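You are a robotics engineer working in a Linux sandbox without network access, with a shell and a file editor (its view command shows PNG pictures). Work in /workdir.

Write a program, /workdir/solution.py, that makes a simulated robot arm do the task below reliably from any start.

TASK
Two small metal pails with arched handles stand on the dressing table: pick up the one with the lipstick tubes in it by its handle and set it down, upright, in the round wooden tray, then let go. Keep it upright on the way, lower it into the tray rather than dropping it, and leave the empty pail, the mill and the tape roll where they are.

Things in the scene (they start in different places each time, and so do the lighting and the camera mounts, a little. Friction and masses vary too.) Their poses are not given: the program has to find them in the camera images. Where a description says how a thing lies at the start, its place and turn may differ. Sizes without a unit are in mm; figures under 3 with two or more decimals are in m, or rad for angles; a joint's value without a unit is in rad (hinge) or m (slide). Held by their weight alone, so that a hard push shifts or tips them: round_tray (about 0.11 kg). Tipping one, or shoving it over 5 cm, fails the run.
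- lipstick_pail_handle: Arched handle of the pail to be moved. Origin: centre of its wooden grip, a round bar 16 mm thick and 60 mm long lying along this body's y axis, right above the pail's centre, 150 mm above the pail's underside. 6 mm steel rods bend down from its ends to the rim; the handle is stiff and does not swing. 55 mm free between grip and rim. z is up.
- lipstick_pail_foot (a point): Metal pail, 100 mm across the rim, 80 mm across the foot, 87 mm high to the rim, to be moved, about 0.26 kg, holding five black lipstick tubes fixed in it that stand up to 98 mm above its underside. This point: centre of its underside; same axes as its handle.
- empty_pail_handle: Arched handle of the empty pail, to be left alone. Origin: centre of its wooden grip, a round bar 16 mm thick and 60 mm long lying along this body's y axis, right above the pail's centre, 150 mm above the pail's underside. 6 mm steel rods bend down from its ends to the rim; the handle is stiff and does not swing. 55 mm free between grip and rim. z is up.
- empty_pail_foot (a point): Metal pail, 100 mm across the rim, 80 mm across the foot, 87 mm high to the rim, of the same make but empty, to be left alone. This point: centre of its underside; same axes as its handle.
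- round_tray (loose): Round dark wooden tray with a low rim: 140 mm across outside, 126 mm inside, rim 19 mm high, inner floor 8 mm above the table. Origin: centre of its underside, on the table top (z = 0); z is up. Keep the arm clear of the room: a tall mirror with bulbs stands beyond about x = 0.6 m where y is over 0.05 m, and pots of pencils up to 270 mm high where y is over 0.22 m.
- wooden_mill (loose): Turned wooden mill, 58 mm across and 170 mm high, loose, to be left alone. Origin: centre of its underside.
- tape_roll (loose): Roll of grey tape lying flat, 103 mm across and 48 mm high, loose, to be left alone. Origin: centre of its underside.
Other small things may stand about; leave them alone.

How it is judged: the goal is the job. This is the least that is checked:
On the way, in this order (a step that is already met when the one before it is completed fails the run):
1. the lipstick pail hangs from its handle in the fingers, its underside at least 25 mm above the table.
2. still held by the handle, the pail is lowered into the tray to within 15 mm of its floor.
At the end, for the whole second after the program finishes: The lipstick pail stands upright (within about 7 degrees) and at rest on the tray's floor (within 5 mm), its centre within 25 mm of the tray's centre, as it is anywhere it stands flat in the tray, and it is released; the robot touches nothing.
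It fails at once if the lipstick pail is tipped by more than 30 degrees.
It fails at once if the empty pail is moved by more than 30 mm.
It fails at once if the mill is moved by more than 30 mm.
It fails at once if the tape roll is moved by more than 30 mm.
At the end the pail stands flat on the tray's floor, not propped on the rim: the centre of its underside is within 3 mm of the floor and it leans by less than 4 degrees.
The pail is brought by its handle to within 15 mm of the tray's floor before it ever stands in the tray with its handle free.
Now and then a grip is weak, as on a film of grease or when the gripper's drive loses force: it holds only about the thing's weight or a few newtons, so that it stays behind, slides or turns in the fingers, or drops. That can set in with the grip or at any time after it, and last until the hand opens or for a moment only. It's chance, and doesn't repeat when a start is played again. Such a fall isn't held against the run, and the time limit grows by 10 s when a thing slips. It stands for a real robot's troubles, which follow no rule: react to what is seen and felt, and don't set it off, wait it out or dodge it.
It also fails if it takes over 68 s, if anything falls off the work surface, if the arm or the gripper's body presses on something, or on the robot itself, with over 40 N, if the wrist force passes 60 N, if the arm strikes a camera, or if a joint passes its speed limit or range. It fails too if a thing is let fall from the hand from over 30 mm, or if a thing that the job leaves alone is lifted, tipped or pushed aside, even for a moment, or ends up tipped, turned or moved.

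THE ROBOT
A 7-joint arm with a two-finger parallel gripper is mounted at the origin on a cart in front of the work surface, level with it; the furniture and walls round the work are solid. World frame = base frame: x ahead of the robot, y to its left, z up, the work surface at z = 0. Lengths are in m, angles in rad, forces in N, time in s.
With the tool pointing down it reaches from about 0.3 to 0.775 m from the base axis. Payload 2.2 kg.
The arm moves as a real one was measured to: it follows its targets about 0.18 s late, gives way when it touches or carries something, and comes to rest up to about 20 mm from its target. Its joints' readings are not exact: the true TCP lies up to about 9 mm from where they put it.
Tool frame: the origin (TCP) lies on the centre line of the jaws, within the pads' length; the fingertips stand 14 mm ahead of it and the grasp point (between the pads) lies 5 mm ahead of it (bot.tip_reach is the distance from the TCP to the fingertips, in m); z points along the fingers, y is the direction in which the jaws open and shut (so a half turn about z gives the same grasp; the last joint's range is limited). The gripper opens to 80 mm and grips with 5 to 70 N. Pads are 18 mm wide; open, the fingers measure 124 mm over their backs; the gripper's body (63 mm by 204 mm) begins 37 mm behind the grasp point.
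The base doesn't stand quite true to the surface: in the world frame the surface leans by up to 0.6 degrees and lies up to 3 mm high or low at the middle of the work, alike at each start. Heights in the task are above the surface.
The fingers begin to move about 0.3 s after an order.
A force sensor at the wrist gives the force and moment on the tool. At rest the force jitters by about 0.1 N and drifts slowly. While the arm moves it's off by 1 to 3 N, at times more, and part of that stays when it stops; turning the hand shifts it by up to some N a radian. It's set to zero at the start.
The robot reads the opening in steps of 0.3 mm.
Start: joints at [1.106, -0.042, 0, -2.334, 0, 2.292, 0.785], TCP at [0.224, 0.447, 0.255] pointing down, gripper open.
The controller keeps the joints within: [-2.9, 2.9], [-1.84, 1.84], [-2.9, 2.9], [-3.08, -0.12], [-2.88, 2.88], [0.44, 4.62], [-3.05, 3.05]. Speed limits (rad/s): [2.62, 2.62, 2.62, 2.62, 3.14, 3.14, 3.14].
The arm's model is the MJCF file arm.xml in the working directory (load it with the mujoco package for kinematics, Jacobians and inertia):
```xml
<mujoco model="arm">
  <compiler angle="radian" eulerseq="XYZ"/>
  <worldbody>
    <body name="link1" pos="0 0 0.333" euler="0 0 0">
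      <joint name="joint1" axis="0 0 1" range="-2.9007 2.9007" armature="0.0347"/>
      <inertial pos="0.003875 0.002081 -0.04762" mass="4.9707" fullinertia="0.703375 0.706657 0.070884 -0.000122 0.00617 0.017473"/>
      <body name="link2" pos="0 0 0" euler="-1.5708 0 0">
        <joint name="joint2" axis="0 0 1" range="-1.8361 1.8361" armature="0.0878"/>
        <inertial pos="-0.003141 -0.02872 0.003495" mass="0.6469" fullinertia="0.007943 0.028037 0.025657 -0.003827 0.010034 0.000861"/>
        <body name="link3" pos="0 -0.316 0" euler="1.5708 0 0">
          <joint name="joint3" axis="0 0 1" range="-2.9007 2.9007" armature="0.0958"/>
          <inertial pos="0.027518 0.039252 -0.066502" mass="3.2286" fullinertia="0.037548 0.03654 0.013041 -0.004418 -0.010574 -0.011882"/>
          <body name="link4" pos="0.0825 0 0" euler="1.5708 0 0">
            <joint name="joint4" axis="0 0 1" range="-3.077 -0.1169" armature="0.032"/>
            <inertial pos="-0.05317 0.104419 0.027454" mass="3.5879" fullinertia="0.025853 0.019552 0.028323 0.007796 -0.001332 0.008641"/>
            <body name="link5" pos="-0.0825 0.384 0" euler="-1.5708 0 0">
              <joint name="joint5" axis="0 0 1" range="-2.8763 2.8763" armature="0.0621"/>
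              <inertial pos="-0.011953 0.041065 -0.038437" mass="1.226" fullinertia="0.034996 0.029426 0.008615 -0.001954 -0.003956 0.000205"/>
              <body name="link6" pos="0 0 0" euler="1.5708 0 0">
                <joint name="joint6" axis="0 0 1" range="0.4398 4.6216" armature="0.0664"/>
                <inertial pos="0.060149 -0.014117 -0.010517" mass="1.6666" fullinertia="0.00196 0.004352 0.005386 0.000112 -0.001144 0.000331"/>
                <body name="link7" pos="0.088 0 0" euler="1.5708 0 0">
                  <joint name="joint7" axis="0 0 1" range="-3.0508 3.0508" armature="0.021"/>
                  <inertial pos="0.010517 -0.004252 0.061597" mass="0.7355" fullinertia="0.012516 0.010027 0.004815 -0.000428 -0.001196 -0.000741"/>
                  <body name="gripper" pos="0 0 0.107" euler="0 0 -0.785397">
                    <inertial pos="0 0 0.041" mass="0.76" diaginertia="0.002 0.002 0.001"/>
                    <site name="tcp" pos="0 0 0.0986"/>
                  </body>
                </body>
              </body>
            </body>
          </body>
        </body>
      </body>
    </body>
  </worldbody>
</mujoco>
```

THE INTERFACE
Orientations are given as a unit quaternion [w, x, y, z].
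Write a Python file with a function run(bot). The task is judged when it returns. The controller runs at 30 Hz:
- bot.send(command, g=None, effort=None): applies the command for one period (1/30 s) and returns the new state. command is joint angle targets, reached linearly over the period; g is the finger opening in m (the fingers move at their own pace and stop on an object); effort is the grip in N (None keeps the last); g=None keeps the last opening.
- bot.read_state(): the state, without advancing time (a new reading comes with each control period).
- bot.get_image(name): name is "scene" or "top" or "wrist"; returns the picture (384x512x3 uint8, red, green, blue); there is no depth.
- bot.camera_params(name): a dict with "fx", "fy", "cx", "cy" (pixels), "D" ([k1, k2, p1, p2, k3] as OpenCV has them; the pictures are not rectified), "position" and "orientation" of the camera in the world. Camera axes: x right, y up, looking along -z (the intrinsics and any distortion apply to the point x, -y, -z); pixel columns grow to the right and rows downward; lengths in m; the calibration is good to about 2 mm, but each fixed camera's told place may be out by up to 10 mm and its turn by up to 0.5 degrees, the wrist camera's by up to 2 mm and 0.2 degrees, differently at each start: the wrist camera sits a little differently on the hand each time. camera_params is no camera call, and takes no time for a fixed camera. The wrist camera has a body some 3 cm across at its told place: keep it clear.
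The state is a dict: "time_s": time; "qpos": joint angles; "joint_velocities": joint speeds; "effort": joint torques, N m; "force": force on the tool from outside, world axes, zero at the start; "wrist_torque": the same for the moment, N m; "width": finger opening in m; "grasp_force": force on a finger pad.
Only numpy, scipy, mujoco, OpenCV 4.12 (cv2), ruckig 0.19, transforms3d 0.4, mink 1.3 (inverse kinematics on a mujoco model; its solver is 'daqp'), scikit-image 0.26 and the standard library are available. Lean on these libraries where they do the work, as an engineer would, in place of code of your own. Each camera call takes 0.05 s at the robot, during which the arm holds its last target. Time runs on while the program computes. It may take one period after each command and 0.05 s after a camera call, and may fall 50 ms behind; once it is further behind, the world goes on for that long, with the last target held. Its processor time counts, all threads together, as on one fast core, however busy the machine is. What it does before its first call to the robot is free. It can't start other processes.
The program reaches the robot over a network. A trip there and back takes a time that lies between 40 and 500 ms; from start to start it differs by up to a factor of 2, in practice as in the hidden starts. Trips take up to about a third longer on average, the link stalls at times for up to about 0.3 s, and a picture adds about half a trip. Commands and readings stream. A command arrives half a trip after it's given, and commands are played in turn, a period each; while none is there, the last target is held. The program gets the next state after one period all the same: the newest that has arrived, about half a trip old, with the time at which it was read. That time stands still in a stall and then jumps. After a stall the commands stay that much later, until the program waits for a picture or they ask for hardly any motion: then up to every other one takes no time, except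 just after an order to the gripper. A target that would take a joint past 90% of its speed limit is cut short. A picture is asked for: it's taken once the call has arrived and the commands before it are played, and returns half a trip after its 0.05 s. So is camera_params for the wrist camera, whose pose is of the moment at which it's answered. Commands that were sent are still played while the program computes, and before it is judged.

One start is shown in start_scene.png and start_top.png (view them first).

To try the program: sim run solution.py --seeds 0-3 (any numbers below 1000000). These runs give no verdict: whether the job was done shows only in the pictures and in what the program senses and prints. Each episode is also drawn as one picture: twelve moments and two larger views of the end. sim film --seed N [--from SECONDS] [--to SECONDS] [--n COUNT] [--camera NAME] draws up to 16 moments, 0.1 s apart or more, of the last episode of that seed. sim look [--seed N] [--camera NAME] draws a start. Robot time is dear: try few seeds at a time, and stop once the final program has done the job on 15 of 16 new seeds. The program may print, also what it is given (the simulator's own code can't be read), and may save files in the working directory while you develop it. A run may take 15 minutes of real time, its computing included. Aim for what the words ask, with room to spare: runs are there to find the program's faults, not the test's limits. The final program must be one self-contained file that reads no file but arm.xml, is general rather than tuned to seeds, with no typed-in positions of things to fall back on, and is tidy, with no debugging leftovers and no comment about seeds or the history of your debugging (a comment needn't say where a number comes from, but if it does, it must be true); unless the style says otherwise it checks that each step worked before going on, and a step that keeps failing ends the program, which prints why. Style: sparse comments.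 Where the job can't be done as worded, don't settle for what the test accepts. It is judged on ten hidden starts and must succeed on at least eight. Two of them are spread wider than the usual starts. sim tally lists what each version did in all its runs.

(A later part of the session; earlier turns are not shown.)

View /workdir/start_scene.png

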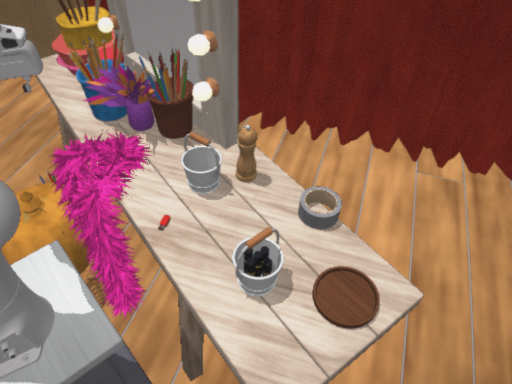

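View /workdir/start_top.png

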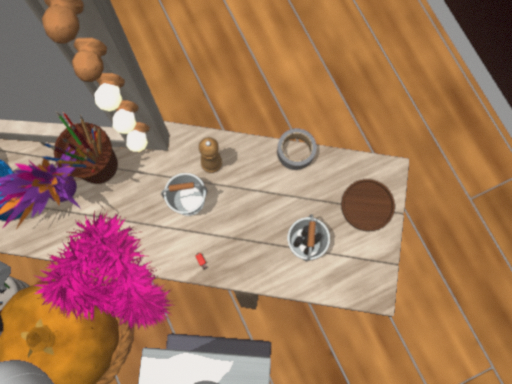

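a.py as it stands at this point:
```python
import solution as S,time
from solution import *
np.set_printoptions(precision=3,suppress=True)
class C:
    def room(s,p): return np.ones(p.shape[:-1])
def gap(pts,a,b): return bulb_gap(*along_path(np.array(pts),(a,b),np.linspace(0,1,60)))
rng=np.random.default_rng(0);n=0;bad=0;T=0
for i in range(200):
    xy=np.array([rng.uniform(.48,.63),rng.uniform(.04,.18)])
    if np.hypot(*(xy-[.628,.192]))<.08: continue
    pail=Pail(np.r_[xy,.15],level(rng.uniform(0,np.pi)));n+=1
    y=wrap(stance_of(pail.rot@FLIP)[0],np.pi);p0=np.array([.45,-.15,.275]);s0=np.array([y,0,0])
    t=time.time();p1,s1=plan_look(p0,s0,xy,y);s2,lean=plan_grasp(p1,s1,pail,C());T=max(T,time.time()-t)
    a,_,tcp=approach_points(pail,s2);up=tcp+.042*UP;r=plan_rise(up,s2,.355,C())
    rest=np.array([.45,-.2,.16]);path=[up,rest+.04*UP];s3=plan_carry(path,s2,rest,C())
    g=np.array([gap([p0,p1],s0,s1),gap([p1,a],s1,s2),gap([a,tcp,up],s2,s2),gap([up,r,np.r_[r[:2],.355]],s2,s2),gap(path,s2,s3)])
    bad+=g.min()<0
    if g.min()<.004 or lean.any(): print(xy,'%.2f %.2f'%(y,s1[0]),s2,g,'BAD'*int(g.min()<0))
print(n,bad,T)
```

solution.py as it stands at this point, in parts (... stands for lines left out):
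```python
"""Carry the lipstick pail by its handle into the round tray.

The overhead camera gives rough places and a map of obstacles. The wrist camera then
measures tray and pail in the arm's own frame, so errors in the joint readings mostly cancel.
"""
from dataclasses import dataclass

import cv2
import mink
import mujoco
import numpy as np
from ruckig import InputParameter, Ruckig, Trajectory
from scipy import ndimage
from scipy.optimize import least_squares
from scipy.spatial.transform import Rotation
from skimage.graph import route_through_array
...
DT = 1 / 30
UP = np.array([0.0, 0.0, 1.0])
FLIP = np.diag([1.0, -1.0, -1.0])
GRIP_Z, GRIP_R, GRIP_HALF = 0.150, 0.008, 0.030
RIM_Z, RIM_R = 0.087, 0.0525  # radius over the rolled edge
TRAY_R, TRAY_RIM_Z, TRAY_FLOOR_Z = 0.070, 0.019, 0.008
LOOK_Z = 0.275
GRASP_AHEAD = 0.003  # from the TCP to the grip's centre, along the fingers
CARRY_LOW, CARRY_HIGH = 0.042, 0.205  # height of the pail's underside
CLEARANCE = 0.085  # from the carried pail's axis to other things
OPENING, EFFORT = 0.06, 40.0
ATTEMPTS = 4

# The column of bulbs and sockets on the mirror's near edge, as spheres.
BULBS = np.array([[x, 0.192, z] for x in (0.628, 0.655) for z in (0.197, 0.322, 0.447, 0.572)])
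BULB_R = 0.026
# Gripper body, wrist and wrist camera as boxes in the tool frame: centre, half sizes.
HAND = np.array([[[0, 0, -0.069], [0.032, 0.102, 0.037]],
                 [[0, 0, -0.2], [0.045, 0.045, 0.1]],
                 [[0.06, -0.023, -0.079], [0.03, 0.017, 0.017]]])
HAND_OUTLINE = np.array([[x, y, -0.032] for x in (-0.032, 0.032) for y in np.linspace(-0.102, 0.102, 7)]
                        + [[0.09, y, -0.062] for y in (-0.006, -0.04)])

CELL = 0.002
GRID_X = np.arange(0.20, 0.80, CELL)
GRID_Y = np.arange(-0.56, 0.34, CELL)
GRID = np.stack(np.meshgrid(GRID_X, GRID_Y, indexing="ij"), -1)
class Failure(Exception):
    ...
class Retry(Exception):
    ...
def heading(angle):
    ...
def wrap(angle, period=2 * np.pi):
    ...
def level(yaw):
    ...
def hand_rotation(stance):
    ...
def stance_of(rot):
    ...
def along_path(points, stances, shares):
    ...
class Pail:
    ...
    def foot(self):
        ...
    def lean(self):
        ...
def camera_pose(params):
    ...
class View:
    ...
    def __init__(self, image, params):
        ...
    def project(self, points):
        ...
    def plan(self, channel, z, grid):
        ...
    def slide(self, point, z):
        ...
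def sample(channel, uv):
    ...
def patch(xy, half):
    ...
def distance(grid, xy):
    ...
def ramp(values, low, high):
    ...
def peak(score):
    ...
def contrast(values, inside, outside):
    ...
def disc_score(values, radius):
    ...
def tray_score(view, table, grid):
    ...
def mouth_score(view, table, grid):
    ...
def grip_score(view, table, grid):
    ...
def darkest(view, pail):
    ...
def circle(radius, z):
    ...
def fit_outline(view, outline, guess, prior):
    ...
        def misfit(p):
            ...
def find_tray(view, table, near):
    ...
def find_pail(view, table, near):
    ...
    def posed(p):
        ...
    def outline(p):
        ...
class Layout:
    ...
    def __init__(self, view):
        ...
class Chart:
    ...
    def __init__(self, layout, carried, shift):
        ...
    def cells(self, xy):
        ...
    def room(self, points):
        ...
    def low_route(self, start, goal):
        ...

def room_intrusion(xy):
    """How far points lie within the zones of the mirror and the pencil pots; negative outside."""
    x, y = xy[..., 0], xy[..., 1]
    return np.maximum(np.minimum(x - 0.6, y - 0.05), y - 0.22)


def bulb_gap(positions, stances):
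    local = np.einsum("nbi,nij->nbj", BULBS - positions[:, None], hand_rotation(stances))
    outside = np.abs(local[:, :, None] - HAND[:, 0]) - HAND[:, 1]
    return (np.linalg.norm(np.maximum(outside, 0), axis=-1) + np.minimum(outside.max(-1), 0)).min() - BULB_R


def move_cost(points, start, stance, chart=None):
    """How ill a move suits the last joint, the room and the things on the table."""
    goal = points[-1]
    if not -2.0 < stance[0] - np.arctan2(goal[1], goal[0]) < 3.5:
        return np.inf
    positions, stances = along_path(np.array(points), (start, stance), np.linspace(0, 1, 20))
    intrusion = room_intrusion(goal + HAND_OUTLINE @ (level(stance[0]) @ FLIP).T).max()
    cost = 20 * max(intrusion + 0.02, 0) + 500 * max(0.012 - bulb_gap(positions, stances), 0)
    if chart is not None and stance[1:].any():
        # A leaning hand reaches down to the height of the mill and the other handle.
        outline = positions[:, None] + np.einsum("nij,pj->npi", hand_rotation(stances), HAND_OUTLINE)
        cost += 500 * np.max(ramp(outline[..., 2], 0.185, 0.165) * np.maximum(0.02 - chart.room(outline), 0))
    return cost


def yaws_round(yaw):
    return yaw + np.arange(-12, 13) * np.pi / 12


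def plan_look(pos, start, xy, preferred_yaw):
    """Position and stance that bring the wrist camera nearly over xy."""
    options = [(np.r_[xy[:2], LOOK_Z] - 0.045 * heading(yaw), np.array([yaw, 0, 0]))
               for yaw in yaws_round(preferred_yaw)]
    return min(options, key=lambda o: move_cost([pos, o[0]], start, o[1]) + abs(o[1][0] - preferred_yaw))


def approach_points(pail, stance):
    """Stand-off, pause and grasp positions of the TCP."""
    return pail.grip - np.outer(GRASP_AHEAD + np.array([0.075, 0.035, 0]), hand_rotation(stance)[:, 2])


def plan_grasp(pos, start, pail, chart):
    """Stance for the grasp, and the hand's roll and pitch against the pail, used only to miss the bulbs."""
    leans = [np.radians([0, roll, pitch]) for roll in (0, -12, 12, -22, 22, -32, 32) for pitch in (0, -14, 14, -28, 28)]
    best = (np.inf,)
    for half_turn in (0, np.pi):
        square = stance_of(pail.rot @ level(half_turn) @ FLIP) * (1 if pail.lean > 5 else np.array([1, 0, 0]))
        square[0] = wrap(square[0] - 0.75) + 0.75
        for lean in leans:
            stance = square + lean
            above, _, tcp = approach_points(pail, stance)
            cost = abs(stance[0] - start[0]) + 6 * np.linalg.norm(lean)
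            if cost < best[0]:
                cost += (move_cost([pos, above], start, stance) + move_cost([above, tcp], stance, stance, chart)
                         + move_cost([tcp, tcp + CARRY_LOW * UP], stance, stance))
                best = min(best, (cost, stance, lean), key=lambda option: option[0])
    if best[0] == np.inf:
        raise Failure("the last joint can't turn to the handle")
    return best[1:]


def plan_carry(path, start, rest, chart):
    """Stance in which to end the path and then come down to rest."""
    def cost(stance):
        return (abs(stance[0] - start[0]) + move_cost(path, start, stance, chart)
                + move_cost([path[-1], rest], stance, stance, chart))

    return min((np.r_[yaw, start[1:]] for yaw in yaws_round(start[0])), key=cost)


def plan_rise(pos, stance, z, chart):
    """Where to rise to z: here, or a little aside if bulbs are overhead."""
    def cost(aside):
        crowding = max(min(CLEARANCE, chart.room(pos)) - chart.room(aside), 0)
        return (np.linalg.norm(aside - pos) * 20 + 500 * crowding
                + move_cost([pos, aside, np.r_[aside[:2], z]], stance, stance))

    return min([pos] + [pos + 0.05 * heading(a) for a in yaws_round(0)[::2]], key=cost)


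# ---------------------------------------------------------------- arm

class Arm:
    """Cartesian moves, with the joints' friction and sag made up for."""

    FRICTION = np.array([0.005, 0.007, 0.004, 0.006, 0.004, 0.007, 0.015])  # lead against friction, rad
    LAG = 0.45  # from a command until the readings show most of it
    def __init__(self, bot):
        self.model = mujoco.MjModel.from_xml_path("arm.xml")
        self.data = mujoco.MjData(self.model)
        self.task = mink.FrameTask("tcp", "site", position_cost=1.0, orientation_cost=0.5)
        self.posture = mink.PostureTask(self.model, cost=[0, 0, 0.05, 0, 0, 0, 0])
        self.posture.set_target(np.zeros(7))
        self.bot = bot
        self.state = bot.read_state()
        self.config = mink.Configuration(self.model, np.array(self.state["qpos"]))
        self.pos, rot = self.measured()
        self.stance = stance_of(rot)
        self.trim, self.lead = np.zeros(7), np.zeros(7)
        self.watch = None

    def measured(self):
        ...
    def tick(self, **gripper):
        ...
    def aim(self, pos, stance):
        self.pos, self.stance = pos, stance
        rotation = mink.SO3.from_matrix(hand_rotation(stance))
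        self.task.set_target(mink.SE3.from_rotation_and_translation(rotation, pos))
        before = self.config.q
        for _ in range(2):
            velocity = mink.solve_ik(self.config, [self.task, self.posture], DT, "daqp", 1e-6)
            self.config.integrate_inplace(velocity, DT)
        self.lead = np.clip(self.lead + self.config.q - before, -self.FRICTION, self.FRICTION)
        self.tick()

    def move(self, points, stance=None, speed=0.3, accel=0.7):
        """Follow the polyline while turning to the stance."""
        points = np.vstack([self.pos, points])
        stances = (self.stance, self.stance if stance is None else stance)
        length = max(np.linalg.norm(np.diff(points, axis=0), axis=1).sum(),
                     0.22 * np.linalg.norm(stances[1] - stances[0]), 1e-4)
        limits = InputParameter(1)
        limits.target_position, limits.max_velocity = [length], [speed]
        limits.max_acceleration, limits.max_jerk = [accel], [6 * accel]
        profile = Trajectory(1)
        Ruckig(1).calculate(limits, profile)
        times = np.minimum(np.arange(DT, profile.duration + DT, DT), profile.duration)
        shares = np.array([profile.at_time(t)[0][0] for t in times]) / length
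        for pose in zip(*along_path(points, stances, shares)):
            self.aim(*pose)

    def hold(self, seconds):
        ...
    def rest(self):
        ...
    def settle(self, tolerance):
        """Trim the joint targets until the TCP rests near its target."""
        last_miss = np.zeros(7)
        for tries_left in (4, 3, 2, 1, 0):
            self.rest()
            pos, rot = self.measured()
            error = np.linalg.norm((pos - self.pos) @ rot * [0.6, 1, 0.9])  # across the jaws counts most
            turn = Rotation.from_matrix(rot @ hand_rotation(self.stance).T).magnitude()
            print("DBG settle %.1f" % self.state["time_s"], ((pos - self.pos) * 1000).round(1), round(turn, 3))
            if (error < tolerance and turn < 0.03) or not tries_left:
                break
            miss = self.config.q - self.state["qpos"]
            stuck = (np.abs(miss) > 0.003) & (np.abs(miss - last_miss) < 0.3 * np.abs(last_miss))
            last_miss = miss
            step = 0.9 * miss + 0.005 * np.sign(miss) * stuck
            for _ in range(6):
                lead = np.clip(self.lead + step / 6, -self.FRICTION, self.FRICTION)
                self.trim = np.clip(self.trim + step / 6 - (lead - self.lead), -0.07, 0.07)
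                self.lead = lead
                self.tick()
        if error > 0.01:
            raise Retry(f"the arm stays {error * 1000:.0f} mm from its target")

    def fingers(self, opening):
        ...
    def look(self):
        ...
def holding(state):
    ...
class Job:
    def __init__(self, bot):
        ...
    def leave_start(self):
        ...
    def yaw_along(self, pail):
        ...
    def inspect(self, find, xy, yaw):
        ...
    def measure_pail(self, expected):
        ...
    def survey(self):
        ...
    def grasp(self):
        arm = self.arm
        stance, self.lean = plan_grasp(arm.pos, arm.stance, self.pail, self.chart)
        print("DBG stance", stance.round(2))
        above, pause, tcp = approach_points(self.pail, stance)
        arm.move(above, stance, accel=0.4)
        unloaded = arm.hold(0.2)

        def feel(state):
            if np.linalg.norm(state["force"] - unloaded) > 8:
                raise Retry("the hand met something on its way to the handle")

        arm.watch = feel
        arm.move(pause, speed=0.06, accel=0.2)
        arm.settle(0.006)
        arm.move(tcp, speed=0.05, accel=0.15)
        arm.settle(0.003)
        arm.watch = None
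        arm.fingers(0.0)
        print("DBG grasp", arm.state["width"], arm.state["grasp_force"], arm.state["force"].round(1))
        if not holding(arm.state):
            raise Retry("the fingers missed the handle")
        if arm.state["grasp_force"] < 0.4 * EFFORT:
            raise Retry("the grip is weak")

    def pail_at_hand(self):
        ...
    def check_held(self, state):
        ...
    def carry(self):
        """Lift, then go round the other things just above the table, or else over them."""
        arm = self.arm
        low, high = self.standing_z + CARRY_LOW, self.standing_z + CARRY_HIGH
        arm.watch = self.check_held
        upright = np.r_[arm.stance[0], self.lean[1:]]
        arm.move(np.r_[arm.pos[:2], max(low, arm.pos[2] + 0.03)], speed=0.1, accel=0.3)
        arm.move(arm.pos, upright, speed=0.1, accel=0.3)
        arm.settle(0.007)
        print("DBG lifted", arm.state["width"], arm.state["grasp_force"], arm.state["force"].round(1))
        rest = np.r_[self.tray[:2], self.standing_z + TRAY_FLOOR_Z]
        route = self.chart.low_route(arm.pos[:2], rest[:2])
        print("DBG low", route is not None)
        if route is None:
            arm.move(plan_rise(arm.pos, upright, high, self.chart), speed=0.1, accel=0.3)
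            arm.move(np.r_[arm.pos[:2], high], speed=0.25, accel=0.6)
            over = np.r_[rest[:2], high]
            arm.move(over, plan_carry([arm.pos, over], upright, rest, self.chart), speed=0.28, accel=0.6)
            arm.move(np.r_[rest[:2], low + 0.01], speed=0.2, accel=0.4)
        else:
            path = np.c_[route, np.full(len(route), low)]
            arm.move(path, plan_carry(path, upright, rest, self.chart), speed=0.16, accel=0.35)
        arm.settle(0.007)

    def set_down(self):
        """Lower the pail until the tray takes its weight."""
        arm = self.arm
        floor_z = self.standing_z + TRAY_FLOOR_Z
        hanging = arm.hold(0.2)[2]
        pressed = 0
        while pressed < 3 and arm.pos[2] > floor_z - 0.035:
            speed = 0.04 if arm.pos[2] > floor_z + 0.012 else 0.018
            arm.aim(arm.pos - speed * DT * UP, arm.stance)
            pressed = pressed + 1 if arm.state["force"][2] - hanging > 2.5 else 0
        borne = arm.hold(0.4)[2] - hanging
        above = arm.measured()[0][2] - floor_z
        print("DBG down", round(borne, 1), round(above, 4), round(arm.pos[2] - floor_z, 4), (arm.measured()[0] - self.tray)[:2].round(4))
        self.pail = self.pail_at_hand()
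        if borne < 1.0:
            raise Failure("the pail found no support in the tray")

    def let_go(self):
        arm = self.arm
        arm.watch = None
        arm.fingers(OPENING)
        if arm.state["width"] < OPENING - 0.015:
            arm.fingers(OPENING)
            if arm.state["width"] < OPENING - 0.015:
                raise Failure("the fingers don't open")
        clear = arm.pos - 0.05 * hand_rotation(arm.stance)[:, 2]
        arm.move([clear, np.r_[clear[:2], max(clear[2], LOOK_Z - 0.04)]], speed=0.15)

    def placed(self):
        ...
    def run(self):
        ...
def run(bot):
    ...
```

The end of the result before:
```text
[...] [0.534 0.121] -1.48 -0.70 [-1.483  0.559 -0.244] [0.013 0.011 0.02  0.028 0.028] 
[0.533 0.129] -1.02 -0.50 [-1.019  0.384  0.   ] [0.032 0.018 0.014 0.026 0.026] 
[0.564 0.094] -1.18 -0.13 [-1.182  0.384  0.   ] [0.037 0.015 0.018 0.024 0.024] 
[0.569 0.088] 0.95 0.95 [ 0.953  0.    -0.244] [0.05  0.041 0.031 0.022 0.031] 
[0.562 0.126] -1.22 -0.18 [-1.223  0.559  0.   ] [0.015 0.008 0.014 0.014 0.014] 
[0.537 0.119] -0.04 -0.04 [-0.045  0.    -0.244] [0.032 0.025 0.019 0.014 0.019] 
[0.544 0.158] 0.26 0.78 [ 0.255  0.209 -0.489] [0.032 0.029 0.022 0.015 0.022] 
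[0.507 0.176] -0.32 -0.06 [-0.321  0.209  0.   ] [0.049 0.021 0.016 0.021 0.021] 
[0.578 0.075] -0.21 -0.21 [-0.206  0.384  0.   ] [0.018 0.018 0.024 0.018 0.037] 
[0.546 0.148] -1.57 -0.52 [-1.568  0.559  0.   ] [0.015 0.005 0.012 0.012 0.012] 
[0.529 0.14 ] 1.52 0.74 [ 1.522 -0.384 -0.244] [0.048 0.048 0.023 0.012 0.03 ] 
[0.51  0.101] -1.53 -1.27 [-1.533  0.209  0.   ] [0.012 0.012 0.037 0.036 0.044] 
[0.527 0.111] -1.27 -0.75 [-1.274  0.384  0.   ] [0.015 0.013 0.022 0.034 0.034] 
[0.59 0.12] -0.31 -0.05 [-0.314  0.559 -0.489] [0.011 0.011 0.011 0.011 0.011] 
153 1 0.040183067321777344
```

```bash
cd /workdir; (cat solution.py; echo "INHAND=False"; cat harness.txt) > dev.py; sim run dev.py --seeds 53,30,47,58,9,10 | grep -v -e drawn -e 'DBG settle'
```

```text
seed 53: ran (27.68 s, 0.38 s of it while the program computed)
  peaks (forces smoothed over 0.04 s; joint_speed as a share of its limit): {'wrist_N': 3.51, 'joint_speed': 0.86}
  printed:
    DBG tray [ 0.4894 -0.0868 -0.0047] 1.0
    DBG pail [0.5533 0.1518 0.1491] [ -1.    1.1 137.1] 0.94 0.49383128
    DBG stance [-0.75  0.56 -0.24]
    DBG grasp 0.014976 40.013067573308945 [ 0.5 -0.3  0. ]
    DBG lifted 0.014976 40.00384368002415 [ 0.6 -0.4 -2.1]
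    DBG low True
    DBG down 5.0 -0.0008 -0.0121 [-0.007   0.0008]
    DBG pail [ 0.4883 -0.0878  0.16  ] [ -0.9   1.6 137.4] 0.93 0.48472893
    the pail stands 4 mm from the tray's centre and leans 1.9 degrees
    data/r1799215259204.pkl
seed 30: ran (33.63 s, 0.38 s of it while the program computed)
  peaks (forces smoothed over 0.04 s; joint_speed as a share of its limit): {'wrist_N': 3.65, 'joint_speed': 0.38}
  printed:
    DBG tray [ 5.130e-01 -3.717e-01 -1.000e-04] 1.0
    DBG pail [0.535  0.1719 0.1494] [ -0.8   1.3 151.1] 0.94 0.31524697
    DBG stance [-0.5   0.21  0.  ]
    DBG grasp 0.014976 39.99905719421804 [-0.  -0.4  0.1]
    DBG lifted 0.014976 39.99929646961391 [ 0.2 -0.1 -2.3]
    DBG low False
    DBG down 5.3 0.0043 -0.0031 [-0.0001  0.0015]
    DBG pail [ 0.5144 -0.372   0.1628] [1.000e-01 1.800e+00 1.509e+02] 0.89 0.21891908
    the pail stands 6 mm from the tray's centre and leans 1.8 degrees
    data/r1799215263461.pkl
seed 47: stopped at 28.85 s: the arm or the gripper's body pressed on something with over 40 N (gripper body/arm wrist3 on vanity_mirror_1_c16) (28.85 s, 0.28 s of it while the program computed)
  peaks (forces smoothed over 0.04 s; joint_speed as a share of its limit): {'wrist_N': 41.59, 'joint_speed': 0.43}
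  printed:
    DBG tray [ 0.5619  0.1512 -0.0061] 1.0
    DBG pail [ 0.5244 -0.1365  0.1505] [-1.7  0.2 61.2] 0.9 0.150482
    DBG stance [1.07 0.   0.  ]
    DBG grasp 0.014976 39.99925461597741 [-0.4  0.1 -0.1]
    DBG lifted 0.014976 40.00041140243411 [ 0.1  0.  -2.2]
    DBG low True
    DBG down 5.4 0.0007 -0.0085 [-0.001   0.0036]
    data/r1799215262977.pkl
seed 58: ran (46.64 s, 0.38 s of it while the program computed)
  peaks (forces smoothed over 0.04 s; joint_speed as a share of its limit): {'wrist_N': 3.94, 'joint_speed': 0.38}
  printed:
    DBG tray [ 4.517e-01 -3.877e-01  1.000e-04] 1.0
    DBG pail [ 0.4568 -0.0065  0.15  ] [-0.8 -1.1 15.6] 0.9 0.4177508
    DBG stance [0.27 0.   0.  ]
    DBG grasp 0.014976 39.99884940683842 [-0.6  0.2 -1.9]
    DBG lifted 0.014976 39.998751785606146 [-0.6 -0.  -2.2]
    DBG low False
    25.8 s: the pail slipped out of the fingers
    DBG pail [ 0.4475 -0.3927  0.1624] [-1.5 -0.6 14.7] 0.92 0.4244064
    DBG tray [ 4.521e-01 -3.877e-01 -4.000e-04] 0.57
    DBG stance [0.26 0.   0.  ]
    DBG grasp 0.014976 39.99786989763379 [-0.6  0.8  0.2]
    DBG lifted 0.014976 39.9989084713161 [-0.8  0.1 -2.1]
    DBG low True
    DBG down 5.1 0.0028 -0.0019 [-0.0001  0.0005]
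    DBG pail [ 0.4523 -0.3897  0.1624] [-1.4 -0.6 14.9] 0.92 0.42805803
    the pail stands 6 mm from the tray's centre and leans 1.6 degrees
    data/r1799215273413.pkl
seed 9: ran (26.92 s, 0.33 s of it while the program computed)
  peaks (forces smoothed over 0.04 s; joint_speed as a share of its limit): {'wrist_N': 3.95, 'joint_speed': 0.38}
  printed:
    DBG tray [ 0.534   0.1648 -0.0042] 1.0
    DBG pail [0.5935 0.0039 0.1517] [-0.8 -1.3 13.4] 0.88 0.5604293
    DBG stance [0.23 0.   0.  ]
    DBG grasp 0.014976 39.998175306245685 [-0.4 -0.4 -0.1]
    DBG lifted 0.014976 39.997907895594835 [-0.2 -0.3 -2.6]
    DBG low True
    DBG down 4.7 0.0002 -0.0091 [-0.0003  0.0031]
    DBG pail [0.535  0.1659 0.1586] [-0.9 -1.1 43.4] 0.9 0.54284716
    the pail stands 5 mm from the tray's centre and leans 1.4 degrees
    data/r1799215282225.pkl
seed 10: ran (25.84 s, 0.34 s of it while the program computed)
  peaks (forces smoothed over 0.04 s; joint_speed as a share of its limit): {'wrist_N': 4.61, 'joint_speed': 0.39}
  printed:
    DBG tray [ 4.418e-01 -4.000e-04 -6.400e-03] 1.0
    DBG pail [ 0.5058 -0.1878  0.1523] [ -0.7   1.5 125.3] 0.93 0.18734625
    DBG stance [-0.95  0.    0.  ]
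    DBG grasp 0.014976 39.998853178694844 [ 0.1  0.1 -0.3]
    DBG lifted 0.014976 39.99874457716942 [ 0.5  0.  -2.5]
    DBG low True
    DBG down 6.0 -0.0015 -0.0091 [-0.0004  0.0031]
    DBG pail [0.4417 0.0038 0.1584] [ -1.2   1.4 126. ] 0.89 0.15712817
    the pail stands 6 mm from the tray's centre and leans 1.9 degrees
    data/r1799215282152.pkl
6 run
```

```bash
cd /workdir; cat > a.py <<'E'
from solution import *
import pickle,glob
np.set_printoptions(precision=3,suppress=True,linewidth=200)
class B:
    def read_state(s): return dict(qpos=np.zeros(7))
A=Arm(B())
def show(f,t0,t1,k=3):
  print(f)
  for q,_,s in pickle.load(open(f,'rb'))['log'][::k]:
    if t0<s['time_s']<t1: A.state=s;p,r=A.measured();print('%.2f'%s['time_s'],p,stance_of(r),s['force'].round(1),'%.4f %.1f gap %.3f'%(s['width'],s['grasp_force'],bulb_gap(p[None],stance_of(r)[None])))
show('data/r1799215262977.pkl',23,30,5)
show('data/r1799215273413.pkl',24.6,26.6,2)
L=pickle.load(open('data/r1799215259204.pkl','rb'))['log'];V=np.array([s['joint_velocities'] for _,_,s in L]);i=np.abs(V).max(1).argmax()
for q,_,s in L[i-24:i+10:2]: print('%.2f'%s['time_s'],q,s['joint_velocities'])
E
python a.py; sim film --seed 47 --from 24 --to 28.8 --n 4
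```

```text
data/r1799215262977.pkl
23.04 [0.559 0.154 0.177] [-2.596 -0.006 -0.014] [-0.1  0.7 -2.4] 0.0150 40.0 gap 0.004
23.20 [0.559 0.154 0.17 ] [-2.596 -0.007 -0.017] [ 0.4  0.6 -2.6] 0.0150 40.0 gap 0.003
23.37 [0.559 0.154 0.167] [-2.596 -0.007 -0.018] [ 0.1  0.6 -2.4] 0.0150 40.0 gap 0.002
23.54 [0.559 0.154 0.164] [-2.596 -0.007 -0.018] [ 0.3  0.5 -2.3] 0.0150 40.0 gap 0.002
23.71 [0.56  0.155 0.162] [-2.596 -0.007 -0.016] [ 0.1  0.7 -0.4] 0.0150 40.0 gap 0.002
23.88 [0.56  0.155 0.162] [-2.596 -0.006 -0.015] [-0.5  0.7  1.2] 0.0150 40.0 gap 0.002
24.04 [0.56  0.155 0.162] [-2.596 -0.006 -0.013] [-1.   0.6  2.7] 0.0150 40.0 gap 0.002
24.22 [0.561 0.155 0.162] [-2.596 -0.005 -0.011] [-1.   0.9  3.8] 0.0150 40.0 gap 0.002
24.38 [0.561 0.155 0.162] [-2.596 -0.005 -0.011] [-1.1  0.8  3.7] 0.0150 40.0 gap 0.002
24.55 [0.561 0.155 0.162] [-2.596 -0.005 -0.011] [-1.1  0.9  3.8] 0.0150 40.0 gap 0.002
24.69 [0.561 0.155 0.162] [-2.596 -0.005 -0.011] [-1.   0.9  3.7] 0.0150 40.0 gap 0.002
24.88 [0.561 0.155 0.161] [-2.596 -0.006 -0.012] [-0.1  1.   0.2] 0.0213 0.2 gap 0.002
25.05 [0.561 0.155 0.156] [-2.596 -0.006 -0.013] [ 0.4  0.7 -0.5] 0.0383 0.0 gap 0.002
25.22 [0.561 0.155 0.155] [-2.596 -0.006 -0.014] [ 0.4  0.6 -0.3] 0.0550 0.0 gap 0.002
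25.35 [0.561 0.155 0.155] [-2.596 -0.006 -0.014] [ 0.5  0.7 -0.1] 0.0596 0.0 gap 0.002
25.52 [0.561 0.155 0.155] [-2.596 -0.006 -0.014] [ 0.4  0.7 -0.1] 0.0599 0.0 gap 0.002
25.71 [0.561 0.155 0.155] [-2.596 -0.006 -0.014] [ 0.5  0.6 -0.1] 0.0599 0.0 gap 0.002
25.88 [0.561 0.155 0.155] [-2.596 -0.006 -0.014] [ 0.5  0.7 -0.1] 0.0599 0.0 gap 0.002
26.04 [0.561 0.155 0.155] [-2.596 -0.006 -0.013] [ 0.3  0.9 -0.5] 0.0599 0.0 gap 0.002
26.21 [0.565 0.156 0.163] [-2.595 -0.002 -0.   ] [ 0.1  0.3 -1.2] 0.0599 0.0 gap 0.002
26.30 [0.567 0.157 0.176] [-2.595 -0.     0.007] [ 0.1  0.4 -1.4] 0.0599 0.0 gap 0.000
26.30 [0.567 0.157 0.176] [-2.595 -0.     0.007] [ 0.1  0.4 -1.4] 0.0599 0.0 gap 0.000
26.71 [0.568 0.157 0.235] [-2.595  0.004  0.02 ] [0.3 0.6 0.9] 0.0599 0.0 gap 0.003
26.88 [0.567 0.156 0.237] [-2.595  0.003  0.017] [ 0.5  0.4 -0.7] 0.0599 0.0 gap 0.003
27.03 [0.567 0.156 0.24 ] [-2.595  0.003  0.016] [ 0.7  0.6 -0.2] 0.0599 0.0 gap 0.003
27.21 [0.567 0.156 0.242] [-2.604  0.003  0.016] [ 0.6  0.7 -0.6] 0.0599 0.0 gap 0.003
27.38 [0.567 0.154 0.242] [-2.685  0.002  0.012] [ 0.5  0.5 -0.1] 0.0599 0.0 gap 0.003
27.54 [0.566 0.152 0.242] [-2.847  0.     0.005] [ 0.5  0.8 -0.3] 0.0599 0.0 gap 0.001
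27.71 [0.565 0.149 0.244] [-3.06  -0.     0.002] [ 0.5  0.8 -0.2] 0.0599 0.0 gap -0.004
27.88 [0.564 0.145 0.248] [ 2.997 -0.001  0.003] [0.3 0.2 0.4] 0.0599 0.0 gap -0.010
28.05 [0.561 0.143 0.252] [ 2.768 -0.001  0.001] [-8.4  4.3  2.6] 0.0599 0.0 gap -0.013
28.22 [0.549 0.152 0.256] [ 2.574  0.005 -0.007] [-10.3  10.9  -0.2] 0.0599 0.0 gap -0.013
28.38 [0.539 0.164 0.256] [ 2.391  0.011 -0.01 ] [-12.3  17.2  -0.2] 0.0599 0.0 gap -0.013
28.54 [0.531 0.178 0.257] [ 2.201  0.014 -0.01 ] [-13.7  25.4  -2.8] 0.0599 0.0 gap -0.013
28.72 [0.525 0.194 0.257] [ 2.004  0.015 -0.008] [-10.2  35.4  -2.5] 0.0599 0.0 gap -0.014
data/r1799215273413.pkl
24.63 [ 0.448 -0.389  0.189] [0.254 0.003 0.005] [-0.6  0.1 -1.7] 0.0153 34.9 gap 0.479
24.69 [ 0.448 -0.389  0.187] [0.254 0.003 0.005] [-0.5  0.  -1.9] 0.0153 34.9 gap 0.479
24.76 [ 0.448 -0.388  0.183] [0.254 0.003 0.005] [-0.7  0.3 -2. ] 0.0153 34.9 gap 0.479
24.83 [ 0.448 -0.389  0.18 ] [0.254 0.003 0.006] [-0.7 -0.1 -2.2] 0.0153 34.9 gap 0.479
24.89 [ 0.448 -0.389  0.178] [0.254 0.004 0.006] [-0.5  0.2 -1.9] 0.0153 34.9 gap 0.479
24.97 [ 0.448 -0.389  0.175] [0.254 0.004 0.006] [-0.7 -0.1 -1.8] 0.0153 34.9 gap 0.479
25.02 [ 0.448 -0.389  0.173] [0.254 0.004 0.006] [-0.7  0.3 -1.6] 0.0153 34.9 gap 0.479
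25.10 [ 0.448 -0.389  0.169] [0.254 0.003 0.006] [-1.2  0.5 -1.9] 0.0153 34.9 gap 0.479
25.16 [ 0.448 -0.389  0.167] [0.254 0.004 0.006] [-0.8  0.3 -2.3] 0.0153 34.9 gap 0.479
25.23 [ 0.448 -0.389  0.165] [0.254 0.004 0.006] [-0.9  0.3 -2. ] 0.0153 34.9 gap 0.479
25.29 [ 0.449 -0.389  0.164] [0.254 0.004 0.006] [-0.9  0.9  0.8] 0.0150 34.9 gap 0.479
25.37 [ 0.449 -0.389  0.164] [0.254 0.003 0.006] [-0.8  0.4 -0.5] 0.0150 34.9 gap 0.479
25.42 [ 0.449 -0.389  0.164] [0.254 0.003 0.005] [-0.7  0.4 -0.5] 0.0150 34.9 gap 0.479
25.50 [ 0.449 -0.389  0.164] [0.254 0.002 0.005] [-0.8  0.5  0.4] 0.0150 34.9 gap 0.479
25.56 [ 0.449 -0.389  0.164] [0.254 0.001 0.004] [-0.8  0.7  0.7] 0.0150 34.9 gap 0.479
25.63 [ 0.449 -0.389  0.164] [0.254 0.001 0.004] [-0.9  0.7  1. ] 0.0150 34.9 gap 0.479
25.69 [ 0.449 -0.389  0.163] [0.254 0.    0.004] [-0.8  0.4  0.2] 0.0150 34.9 gap 0.479
25.77 [ 0.449 -0.389  0.161] [0.254 0.001 0.004] [-0.7  0.2 -1.3] 0.0118 35.9 gap 0.479
25.83 [ 0.449 -0.389  0.159] [0.254 0.001 0.005] [-0.9 -0.4 -1.8] 0.0112 34.0 gap 0.479
25.89 [ 0.449 -0.389  0.157] [ 0.254 -0.001  0.003] [-1.4  0.8  3.6] 0.0104 29.7 gap 0.479
25.97 [ 0.449 -0.389  0.157] [ 0.254 -0.001  0.003] [-1.   0.2  0.6] 0.0101 30.6 gap 0.479
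26.02 [ 0.449 -0.389  0.157] [ 0.254 -0.001  0.003] [-1.1  0.2  0.5] 0.0101 30.5 gap 0.479
26.10 [ 0.449 -0.389  0.157] [ 0.254 -0.001  0.003] [-1.1  0.3  0.6] 0.0101 30.5 gap 0.479
26.16 [ 0.449 -0.389  0.157] [ 0.254 -0.001  0.003] [-1.1  0.3  0.7] 0.0101 30.5 gap 0.479
26.21 [ 0.449 -0.389  0.157] [ 0.254 -0.001  0.003] [-1.2  0.4  0.6] 0.0101 30.5 gap 0.479
26.28 [ 0.449 -0.389  0.157] [ 0.254 -0.001  0.003] [-0.7 -0.1 -0.1] 0.0135 0.0 gap 0.479
26.36 [ 0.449 -0.389  0.157] [ 0.254 -0.     0.003] [-0.8  0.1 -0. ] 0.0202 0.0 gap 0.479
26.43 [ 0.449 -0.389  0.157] [ 0.254 -0.     0.003] [-0.8 -0.1 -0. ] 0.0276 0.0 gap 0.479
26.50 [ 0.449 -0.389  0.157] [ 0.254 -0.     0.003] [-0.7 -0.   0.1] 0.0343 0.0 gap 0.479
26.56 [ 0.449 -0.389  0.157] [ 0.254 -0.     0.003] [-0.7 -0.   0.1] 0.0400 0.0 gap 0.479
7.59 [ 0.297 -0.024 -0.    -2.383  0.058  2.577  1.754] [-0.046 -0.    -0.001 -0.061  0.     0.326  0.   ]
7.66 [ 0.291 -0.029 -0.    -2.431  0.084  2.678  1.734] [-0.078 -0.004 -0.    -0.178  0.001  0.561 -0.   ]
7.73 [ 0.288 -0.028 -0.    -2.477  0.124  2.783  1.705] [-0.091 -0.022 -0.    -0.341  0.05   0.83  -0.   ]
7.80 [ 0.292 -0.017 -0.    -2.518  0.183  2.887  1.66 ] [-0.091 -0.045  0.001 -0.481  0.134  1.065 -0.086]
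7.87 [ 0.309  0.002 -0.    -2.549  0.276  2.981  1.588] [-0.093 -0.059  0.    -0.598  0.241  1.277 -0.172]
7.93 [ 0.33   0.016 -0.    -2.568  0.421  3.059  1.474] [-0.087 -0.054  0.    -0.677  0.373  1.446 -0.275]
7.97 [ 0.363  0.033 -0.    -2.564  0.634  3.116  1.299] [-0.075 -0.038 -0.    -0.705  0.485  1.515 -0.359]
8.05 [ 0.398  0.052 -0.    -2.533  0.892  3.151  1.08 ] [-0.015  0.    -0.004 -0.725  0.776  1.537 -0.594]
8.13 [ 0.422  0.069 -0.    -2.501  1.121  3.167  0.877] [ 0.09   0.02  -0.001 -0.679  1.315  1.435 -1.043]
8.19 [ 0.433  0.08  -0.    -2.475  1.277  3.175  0.734] [ 0.215  0.056 -0.    -0.545  1.931  1.29  -1.531]
8.26 [ 0.437  0.086 -0.    -2.462  1.352  3.177  0.664] [ 0.349  0.096 -0.001 -0.291  2.51   1.003 -2.041]
8.33 [ 0.438  0.087 -0.    -2.458  1.373  3.178  0.644] [ 0.399  0.114  0.002  0.017  2.701  0.633 -2.308]
8.39 [ 0.438  0.087 -0.    -2.457  1.375  3.178  0.643] [ 0.382  0.082  0.002  0.104  2.71   0.439 -2.388]
8.47 [ 0.438  0.087 -0.    -2.457  1.375  3.178  0.643] [ 0.316  0.077  0.001  0.24   2.704  0.252 -2.46 ]
8.52 [ 0.438  0.087 -0.    -2.457  1.375  3.178  0.643] [ 0.247  0.083 -0.002  0.299  2.618  0.156 -2.27 ]
8.59 [ 0.438  0.087 -0.    -2.457  1.375  3.178  0.643] [ 0.078  0.069 -0.     0.207  1.259  0.018 -1.173]
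8.67 [ 0.438  0.088 -0.    -2.457  1.375  3.178  0.642] [-0.     0.057 -0.     0.106  0.342  0.    -0.322]
picture: /workdir/pics/part_1_47.png
```

```bash
cd /workdir; python - <<'E'
exec(open('ed.py').read())
rep('''def bulb_gap(positions, stances):
''','''def bulb_gaps(positions, stances):
    """Distance to the bulbs for each pose and each box of the hand."""
''')
rep("0)).min() - BULB_R","0)).min(1) - BULB_R")
rep('''    cost = 20 * max(intrusion + 0.02, 0) + 500 * max(0.012 - bulb_gap(positions, stances), 0)
''','''    tight = np.maximum(0.015 - bulb_gaps(positions, stances), 0) ** 2
    cost = 20 * max(intrusion + 0.02, 0) + 40000 * (tight.max(0) + tight.mean(0)).sum()
''')
rep("[0.045, 0.045, 0.1]","[0.042, 0.042, 0.1]")
a=s.index("def plan_look");b=s.index("def approach_points")
s=s[:a]+'''def plan_look(pos, start, xy, preferred_yaw):
    """Position and stance that bring the wrist camera nearly over xy, or short of it near the bulbs."""
    away = np.r_[xy - BULBS[0, :2], 0] / distance(xy, BULBS[0])
    best = (np.inf,)
    for back in (0, 0.03, 0.06):
        for yaw in yaws_round(preferred_yaw):
            goal, stance = np.r_[xy, LOOK_Z] - 0.045 * heading(yaw) + back * away, np.array([yaw, 0, 0])
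            cost = abs(yaw - preferred_yaw) + 30 * back
            if cost < best[0]:
                best = min(best, (cost + move_cost([pos, goal], start, stance), goal, stance), key=itemgetter(0))
    return best[1:]


'''+s[b:]
rep("key=lambda option: option[0]","key=itemgetter(0)")
rep("from dataclasses import dataclass\n","from dataclasses import dataclass\nfrom operator import itemgetter\n")
rep("cost=[0, 0, 0.05, 0, 0, 0, 0])","cost=[0, 0, 0.004, 0, 0.004, 0, 0])")
rep("0.22 * np.linalg.norm(stances[1] - stances[0]), 1e-4)","np.linalg.norm((stances[1] - stances[0]) * [0.22, 0.5, 0.5]), 1e-4)")
rep('''        for pose in zip(*along_path(points, stances, shares)):
            self.aim(*pose)
''','''        poses = list(zip(*along_path(points, stances, shares)))
        free = self.state["force"]
        for i, pose in enumerate(poses):
            self.aim(*pose)
            if np.linalg.norm(self.state["force"] - free) > 14:
                for earlier in poses[max(i - 30, 0):i][::-1]:
                    self.aim(*earlier)
                raise Failure("the hand ran into something")
''')
rep('''        """Trim the joint targets until the TCP rests near its target."""''','''        """Trim the joint targets until the TCP rests near its target; returns the error that is left."""''')
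rep('''not tries_left:
                break
''','''not tries_left:
                return error
''')
rep('''        if error > 0.01:
            raise Retry(f"the arm stays {error * 1000:.0f} mm from its target")
''','')
rep('''        arm.settle(0.003)
''','''        if arm.settle(0.003) > 0.007:
            raise Retry("the hand didn't come to the handle")
''')
rep('''accel=0.35)
        arm.settle(0.007)
''','''accel=0.35)
        if arm.settle(0.007) > 0.013:
            raise Failure("the pail didn't come to rest over the tray")
''')
a=s.index("    def set_down");b=s.index("    def let_go")
s=s[:a]+'''    def set_down(self):
        """Lower the pail until the tray takes its weight."""
        arm = self.arm
        floor_z = self.standing_z + TRAY_FLOOR_Z
        hanging = arm.hold(0.2)[2]
        pressed = 0
        while pressed < 3 and arm.pos[2] > floor_z - 0.035:
            if arm.measured()[0][2] < floor_z + 0.004:
                arm.watch = None  # the floor may push a weakly held grip along the pads
            speed = 0.04 if arm.pos[2] > floor_z + 0.012 else 0.018
            arm.aim(arm.pos - speed * DT * UP, arm.stance)
            pressed = pressed + 1 if arm.state["force"][2] - hanging > 2.0 else 0
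        borne = arm.hold(0.4)[2] - hanging
        print("DBG down", round(borne, 1), round(arm.measured()[0][2] - floor_z, 4), round(arm.pos[2] - floor_z, 4), (arm.measured()[0] - self.tray)[:2].round(4))
        self.pail = self.pail_at_hand()
        if borne < 0.5 and holding(arm.state) and arm.measured()[0][2] > floor_z - 0.01:
            raise Failure("the pail didn't come down on the tray's floor")

'''+s[b:]
save()
E
cat > mock.py <<'E'
import solution as S,sys
from solution import *
np.set_printoptions(precision=3,suppress=True)
S.print=lambda *a:None
Q0=np.array([1.106,-0.042,0,-2.334,0,2.292,0.785])
class Bot:
    def __init__(s): s.q=Q0.copy();s.t=0;s.w=.08;s.Q=[];s.f=np.zeros(3)
    def read_state(s): return dict(qpos=s.q.copy(),time_s=s.t,joint_velocities=np.zeros(7),force=s.f.copy(),width=s.w,grasp_force=40)
    def send(s,q,g=None,effort=None):
        a=s.job.arm;s.q=a.config.q;s.t+=DT
        if g is not None: s.w=max(g,.015)
        p,r=a.measured();s.Q.append(np.r_[s.q,p,stance_of(r),np.linalg.norm(a.config.get_transform_frame_to_world('tcp','site').translation()-a.pos)])
        s.f=UP*3*(s.w<.02 and np.linalg.norm(p[:2]-s.tray[:2])<.02 and p[2]<.161)
        if s.f.any(): s.pail=Pail(s.tray+.158*UP,level(a.stance[0]))
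        return s.read_state()
    def get_image(s,n): pass
    def camera_params(s,n): pass
class C:
    def __init__(s,*a): pass
    def room(s,p): return np.ones(p.shape[:-1])
    def low_route(s,a,b): return np.array([a,b]) if bot.low else None
class L:
    def __init__(s,v): s.tray=bot.tray;s.pails=[bot.pail];s.table=0
S.Chart=C;S.Layout=L;S.View=lambda *a:None;S.find_tray=lambda *a:bot.tray
S.find_pail=lambda *a:Pail(bot.pail.grip,bot.pail.rot,True)
rng=np.random.default_rng(int(sys.argv[1]));mode=int(sys.argv[1])%3;n=0;W=[]
while n<50:
    a=np.array([rng.uniform(.49,.63),rng.uniform(.05,.18)]);b=np.array([rng.uniform(.32,.63),rng.uniform(-.42,.18)])
    if mode==2: a=np.array([rng.uniform(.32,.63),rng.uniform(-.42,.18)])
    if min(np.hypot(*(c-[.628,.192])) for c in (a,b))<.075 or np.hypot(*(a-b))<.15: continue
    if mode==1: a,b=b,a
    n+=1;bot=Bot();y=rng.uniform(0,np.pi);bot.pail=Pail(np.r_[a,.15],level(y));bot.tray=np.r_[b,0];bot.low=rng.random()<.6
    bot.job=Job(bot)
    try: bot.job.run()
    except Failure as e: print('FAIL',e)
    Q=np.array(bot.Q);g=bulb_gaps(Q[:,7:10],Q[:,10:13]);v=(np.abs(np.diff(Q[:,:7],axis=0))/DT/[2.62,2.62,2.62,2.62,3.14,3.14,3.14]).max()
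    lim=min((Q[:,:7]-[-2.9,-1.84,-2.9,-3.08,-2.88,.44,-3.05]).min(),([2.9,1.84,2.9,-.12,2.88,4.62,3.05]-Q[:,:7]).min())
    W.append((g.min(),v,lim,Q[:,13].max(),bot.t,np.abs(Q[:,2]).max()))
    if g.min()<.003 or v>.7 or lim<.05: print(mode,a,'%.2f'%y,b,bot.low,'gap',g.min(0),'at %.1f/%.1f'%(g.min(1).argmin()*DT,bot.t),'v %.2f lim %.2f'%(v,lim))
print(mode,np.min(W,0),np.max(W,0))
E
for i in 0 1 2; do OMP_NUM_THREADS=1 python mock.py $i > mock$i.txt 2>&1 & done; wait; cat mock?.txt
```

```text
0 [0.552 0.174] 1.95 [ 0.475 -0.165] False gap [0.008 0.049 0.011] at 14.8/27.9 v 13.72 lim -0.00
0 [0.596 0.117] 2.64 [ 0.608 -0.38 ] True gap [0.008 0.023 0.012] at 12.8/26.4 v 6.07 lim 0.53
0 [0.56  0.147] 0.20 [ 0.375 -0.187] False gap [0.038 0.058 0.012] at 13.9/26.6 v 0.80 lim 0.18
0 [0.561 0.153] 0.62 [ 0.349 -0.073] False gap [0.039 0.054 0.012] at 5.4/25.8 v 0.60 lim 0.03
0 [0.602 0.113] 2.06 [ 0.572 -0.058] False gap [0.021 0.058 0.013] at 6.3/26.9 v 7.03 lim 0.53
0 [0.558 0.105] 2.23 [ 0.592 -0.368] False gap [0.014 0.048 0.043] at 6.4/28.4 v 7.04 lim 0.38
0 [0.561 0.148] 2.71 [ 0.603 -0.134] False gap [0.016 0.058 0.014] at 6.2/26.5 v 13.98 lim 0.36
0 [0.548 0.13 ] 2.30 [ 0.535 -0.069] True gap [0.023 0.057 0.018] at 4.8/22.0 v 11.85 lim 0.53
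0 [ 0.008  0.386 -0.001  0.    20.1    0.   ] [ 0.071 13.981  0.526  0.359 28.433  2.081]
1 [ 0.558 -0.293] 2.61 [0.582 0.082] True gap [0.032 0.05  0.002] at 20.4/21.7 v 0.39 lim 0.53
1 [ 0.438 -0.118] 0.05 [0.58 0.1 ] True gap [0.016 0.019 0.001] at 19.3/20.7 v 0.39 lim 0.49
1 [ 0.418 -0.407] 2.60 [0.555 0.165] True gap [ 0.019  0.009 -0.009] at 22.3/24.3 v 0.47 lim 0.53
1 [ 0.521 -0.069] 0.21 [0.546 0.173] True gap [0.024 0.014 0.   ] at 19.1/20.7 v 0.42 lim 0.53
1 [-0.009  0.386  0.244  0.    20.     0.   ] [ 0.066  0.587  0.526  0.    25.433  0.   ]
2 [ 0.013  0.386  0.13   0.    19.9    0.   ] [ 0.119  0.575  0.526  0.    25.4    0.119]
```

```bash
cd /workdir; python - <<'E'
exec(open('ed.py').read())
rep("cost=[0, 0, 0.004, 0, 0.004, 0, 0])","cost=[0, 0, 0.5, 0, 0, 0, 0])")
rep('''    if not -2.0 < stance[0] - np.arctan2(goal[1], goal[0]) < 3.5:
        return np.inf
''','''    bearing = np.arctan2(goal[1], goal[0])
    outward, sideways, _ = hand_rotation(stance)[:, 2] @ level(bearing)
    # Fingers that point about 0.57 rad outward line up with the forearm, where the wrist is singular.
    twist = np.arctan2(sideways, 0.55 - outward)
    if outward > 0.45 or not -2.0 < stance[0] - bearing + 0.85 * twist < 3.5:
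        return np.inf
''')
rep('"""How ill a move suits the last joint, the room','"""How ill a move suits the wrist, the room')
rep('''        self.lead = np.clip(self.lead + self.config.q - before, -self.FRICTION, self.FRICTION)
        self.tick()
''','''        change = self.config.q - before
        self.lead = np.clip(self.lead + change, -self.FRICTION, self.FRICTION)
        periods = 1 + int(np.abs(change).max() / (self.JOINT_SPEED * DT))
        for i in range(1, periods + 1):
            self.config.update(before + change * i / periods)
            self.tick()
''')
rep("    LAG = 0.45","    JOINT_SPEED = 1.7\n    LAG = 0.45")
rep('''"""Stance in which to end the path and then come down to rest."""''','''"""Stance in which to end the path, come down to rest and draw back."""''')
rep('''                + move_cost([path[-1], rest], stance, stance, chart))
''','''                + move_cost([path[-1], rest, np.r_[rest[:2], LOOK_Z]], stance, stance, chart))
''')
rep("move_cost([pos, above], start, stance) + move_cost([above, tcp]","move_cost([pos, above], start, stance) + move_cost([above, tcp]")
save()
E
for i in 0 1 2 3; do OMP_NUM_THREADS=1 python mock.py $i > mock$i.txt 2>&1 & done; wait; cat mock?.txt
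```

```text
0 [0.596 0.117] 2.64 [ 0.608 -0.38 ] True gap [-0.005  0.023  0.012] at 8.3/25.8 v 0.39 lim 0.53
0 [-0.005  0.386  0.084  0.    20.1    0.   ] [ 0.071  0.541  0.526  0.005 28.433  0.   ]
1 [ 0.004  0.386  0.244  0.    20.     0.   ] [ 0.066  0.539  0.526  0.005 25.433  0.   ]
2 [ 0.013  0.386  0.13   0.    19.9    0.   ] [ 0.119  0.539  0.526  0.005 25.4    0.   ]
0 [0.617 0.116] 2.78 [ 0.576 -0.312] True gap [0.008 0.041 0.002] at 7.8/27.1 v 0.53 lim 0.42
0 [0.559 0.125] 2.13 [ 0.427 -0.065] False gap [ 0.015  0.032 -0.002] at 6.5/28.1 v 0.54 lim 0.46
0 [-0.002  0.386  0.08   0.    19.733  0.   ] [ 0.093  0.541  0.526  0.005 28.133  0.   ]
```

```bash
cd /workdir; python - <<'E'
exec(open('ed.py').read())
rep("JOINT_SPEED = 1.7","JOINT_SPEED = 0.68 * np.array([2.62, 2.62, 2.62, 2.62, 3.14, 3.14, 3.14])")
rep("np.abs(change).max() / (self.JOINT_SPEED * DT))","np.max(np.abs(change) / (self.JOINT_SPEED * DT)))")
save()
E
(cat solution.py; echo "INHAND=False"; cat harness.txt) > dev.py; sim run dev.py --seeds 47,53 | grep -v -e drawn -e 'DBG settle'
(cat dev.py; cat <<'E'
_carry=Job.carry; _sd=Job.set_down
def carry(self):
    self.n=getattr(self,'n',0)+1; self.true=self.tray
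    if self.n==1: self.tray=self.tray+[-.03,.03,0]
    _carry(self)
def sd(self):
    _sd(self); self.tray=self.true
Job.carry=carry; Job.set_down=sd
E
) > dev_rim.py; sim run dev_rim.py --seeds 4,11 | grep -v -e 'DBG settle'
```

```text
seed 47: ran (29.73 s, 0.33 s of it while the program computed)
  peaks (forces smoothed over 0.04 s; joint_speed as a share of its limit): {'wrist_N': 3.12, 'joint_speed': 0.43}
  printed:
    DBG tray [ 0.5618  0.1513 -0.0061] 1.0
    DBG pail [ 0.5244 -0.1365  0.1506] [-1.7  0.2 61.1] 0.9 0.14741068
    DBG stance [1.07 0.   0.  ]
    DBG grasp 0.014976 39.998975694179535 [-0.5  0.  -0.1]
    DBG lifted 0.014976 39.99947707168758 [-0.   0.1 -2.3]
    DBG low True
    DBG down 4.0 0.0007 -0.0061 [-0.0014  0.0035]
    DBG pail [0.5577 0.1582 0.1568] [-0.9 -1.5 30.2] 0.89 0.13488448
    the pail stands 7 mm from the tray's centre and leans 1.7 degrees
    data/r1799215483066.pkl
seed 53: ran (27.96 s, 0.38 s of it while the program computed)
  peaks (forces smoothed over 0.04 s; joint_speed as a share of its limit): {'wrist_N': 3.52, 'joint_speed': 0.37}
  printed:
    DBG tray [ 0.4894 -0.0868 -0.0047] 1.0
    DBG pail [0.5537 0.1514 0.1491] [ -1.    1.1 137. ] 0.93 0.48402822
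    DBG stance [-0.75  0.38 -0.24]
    DBG grasp 0.014976 39.991225115954876 [ 0.3 -0.3  0.4]
    DBG lifted 0.014976 40.00245854258537 [ 0.6 -0.3 -2.2]
    DBG low True
    DBG down 4.8 0.0011 -0.0109 [-0.0013  0.0052]
    DBG pail [ 0.4901 -0.077   0.1594] [ -0.5   1.7 136.8] 0.92 0.48153368
    the pail stands 9 mm from the tray's centre and leans 1.8 degrees
    data/r1799215481608.pkl
2 run
seed 4: ran (42.86 s, 0.41 s of it while the program computed)
  peaks (forces smoothed over 0.04 s; joint_speed as a share of its limit): {'wrist_N': 4.02, 'joint_speed': 0.61}
  printed:
    DBG tray [ 0.4938 -0.093  -0.0041] 1.0
    DBG pail [ 0.5138 -0.3253  0.1517] [-1.3  0.6 59.3] 0.89 0.37227866
    DBG stance [1.04 0.   0.  ]
    DBG grasp 0.014976 39.99991223216057 [-0.4  0.3  0.8]
    DBG lifted 0.014976 39.9997878447175 [-0.   0.1 -3. ]
    DBG low True
    DBG down 4.9 0.0049 -0.0007 [-0.0002  0.0032]
    DBG pail [ 0.48   -0.077   0.1628] [ 6.7 -3.8 59.8] 0.83 0.30181465
    the pail stands 41 mm from the tray's centre and leans 7.7 degrees
    DBG tray [ 0.4926 -0.0925 -0.0018] 0.46
    DBG stance [ 1.05  0.12 -0.07]
    DBG grasp 0.014976 39.999492885544896 [-0.2  0.4  0.1]
    DBG lifted 0.014976 39.999116817489266 [ 0.1  0.2 -2.8]
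    DBG low True
    DBG down 5.1 0.0018 -0.0049 [-0.0011  0.0039]
    DBG pail [ 0.4887 -0.0879  0.1581] [-1.4 -0.2 59.5] 0.9 0.49458024
    the pail stands 3 mm from the tray's centre and leans 1.4 degrees
    data/r1799215535150.pkl
seed 11: ran (43.33 s, 0.38 s of it while the program computed)
  peaks (forces smoothed over 0.04 s; joint_speed as a share of its limit): {'wrist_N': 3.74, 'joint_speed': 0.37}
  printed:
    DBG tray [ 0.4099 -0.215  -0.0028] 1.0
    DBG pail [0.4679 0.0141 0.15  ] [  0.    1.3 156.4] 0.94 0.36889356
    DBG stance [-0.41  0.    0.  ]
    DBG grasp 0.014976 39.99996364116669 [-0.3  0.4 -1.6]
    DBG lifted 0.014976 40.000145779922605 [-0.2  0.2 -2.4]
    DBG low True
    DBG down 4.5 0.0078 0.0029 [0.0003 0.0031]
    DBG pail [ 0.394  -0.1988  0.1652] [ -2.8  -7.3 156.4] 0.89 0.22363882
    the pail stands 43 mm from the tray's centre and leans 7.9 degrees
    DBG tray [ 0.4096 -0.2146 -0.0013] 0.43
    DBG stance [-0.42  0.05  0.13]
    DBG grasp 0.015264 25.18275797367096 [-0.   0.2 -0.1]
    DBG lifted 0.014976 40.00000353902578 [-0.2  0.2 -2.3]
    DBG low True
    DBG down 5.1 0.005 -0.0007 [0.001  0.0051]
    DBG pail [ 0.4112 -0.2126  0.1609] [  0.3   1.6 155.9] 0.88 0.28484923
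    the pail stands 5 mm from the tray's centre and leans 1.7 degrees
    data/r1799215535321.pkl
seed 4 drawn, picture: /workdir/pics/film_22_4.png
seed 11 drawn, picture: /workdir/pics/film_22_11.png
2 run
```

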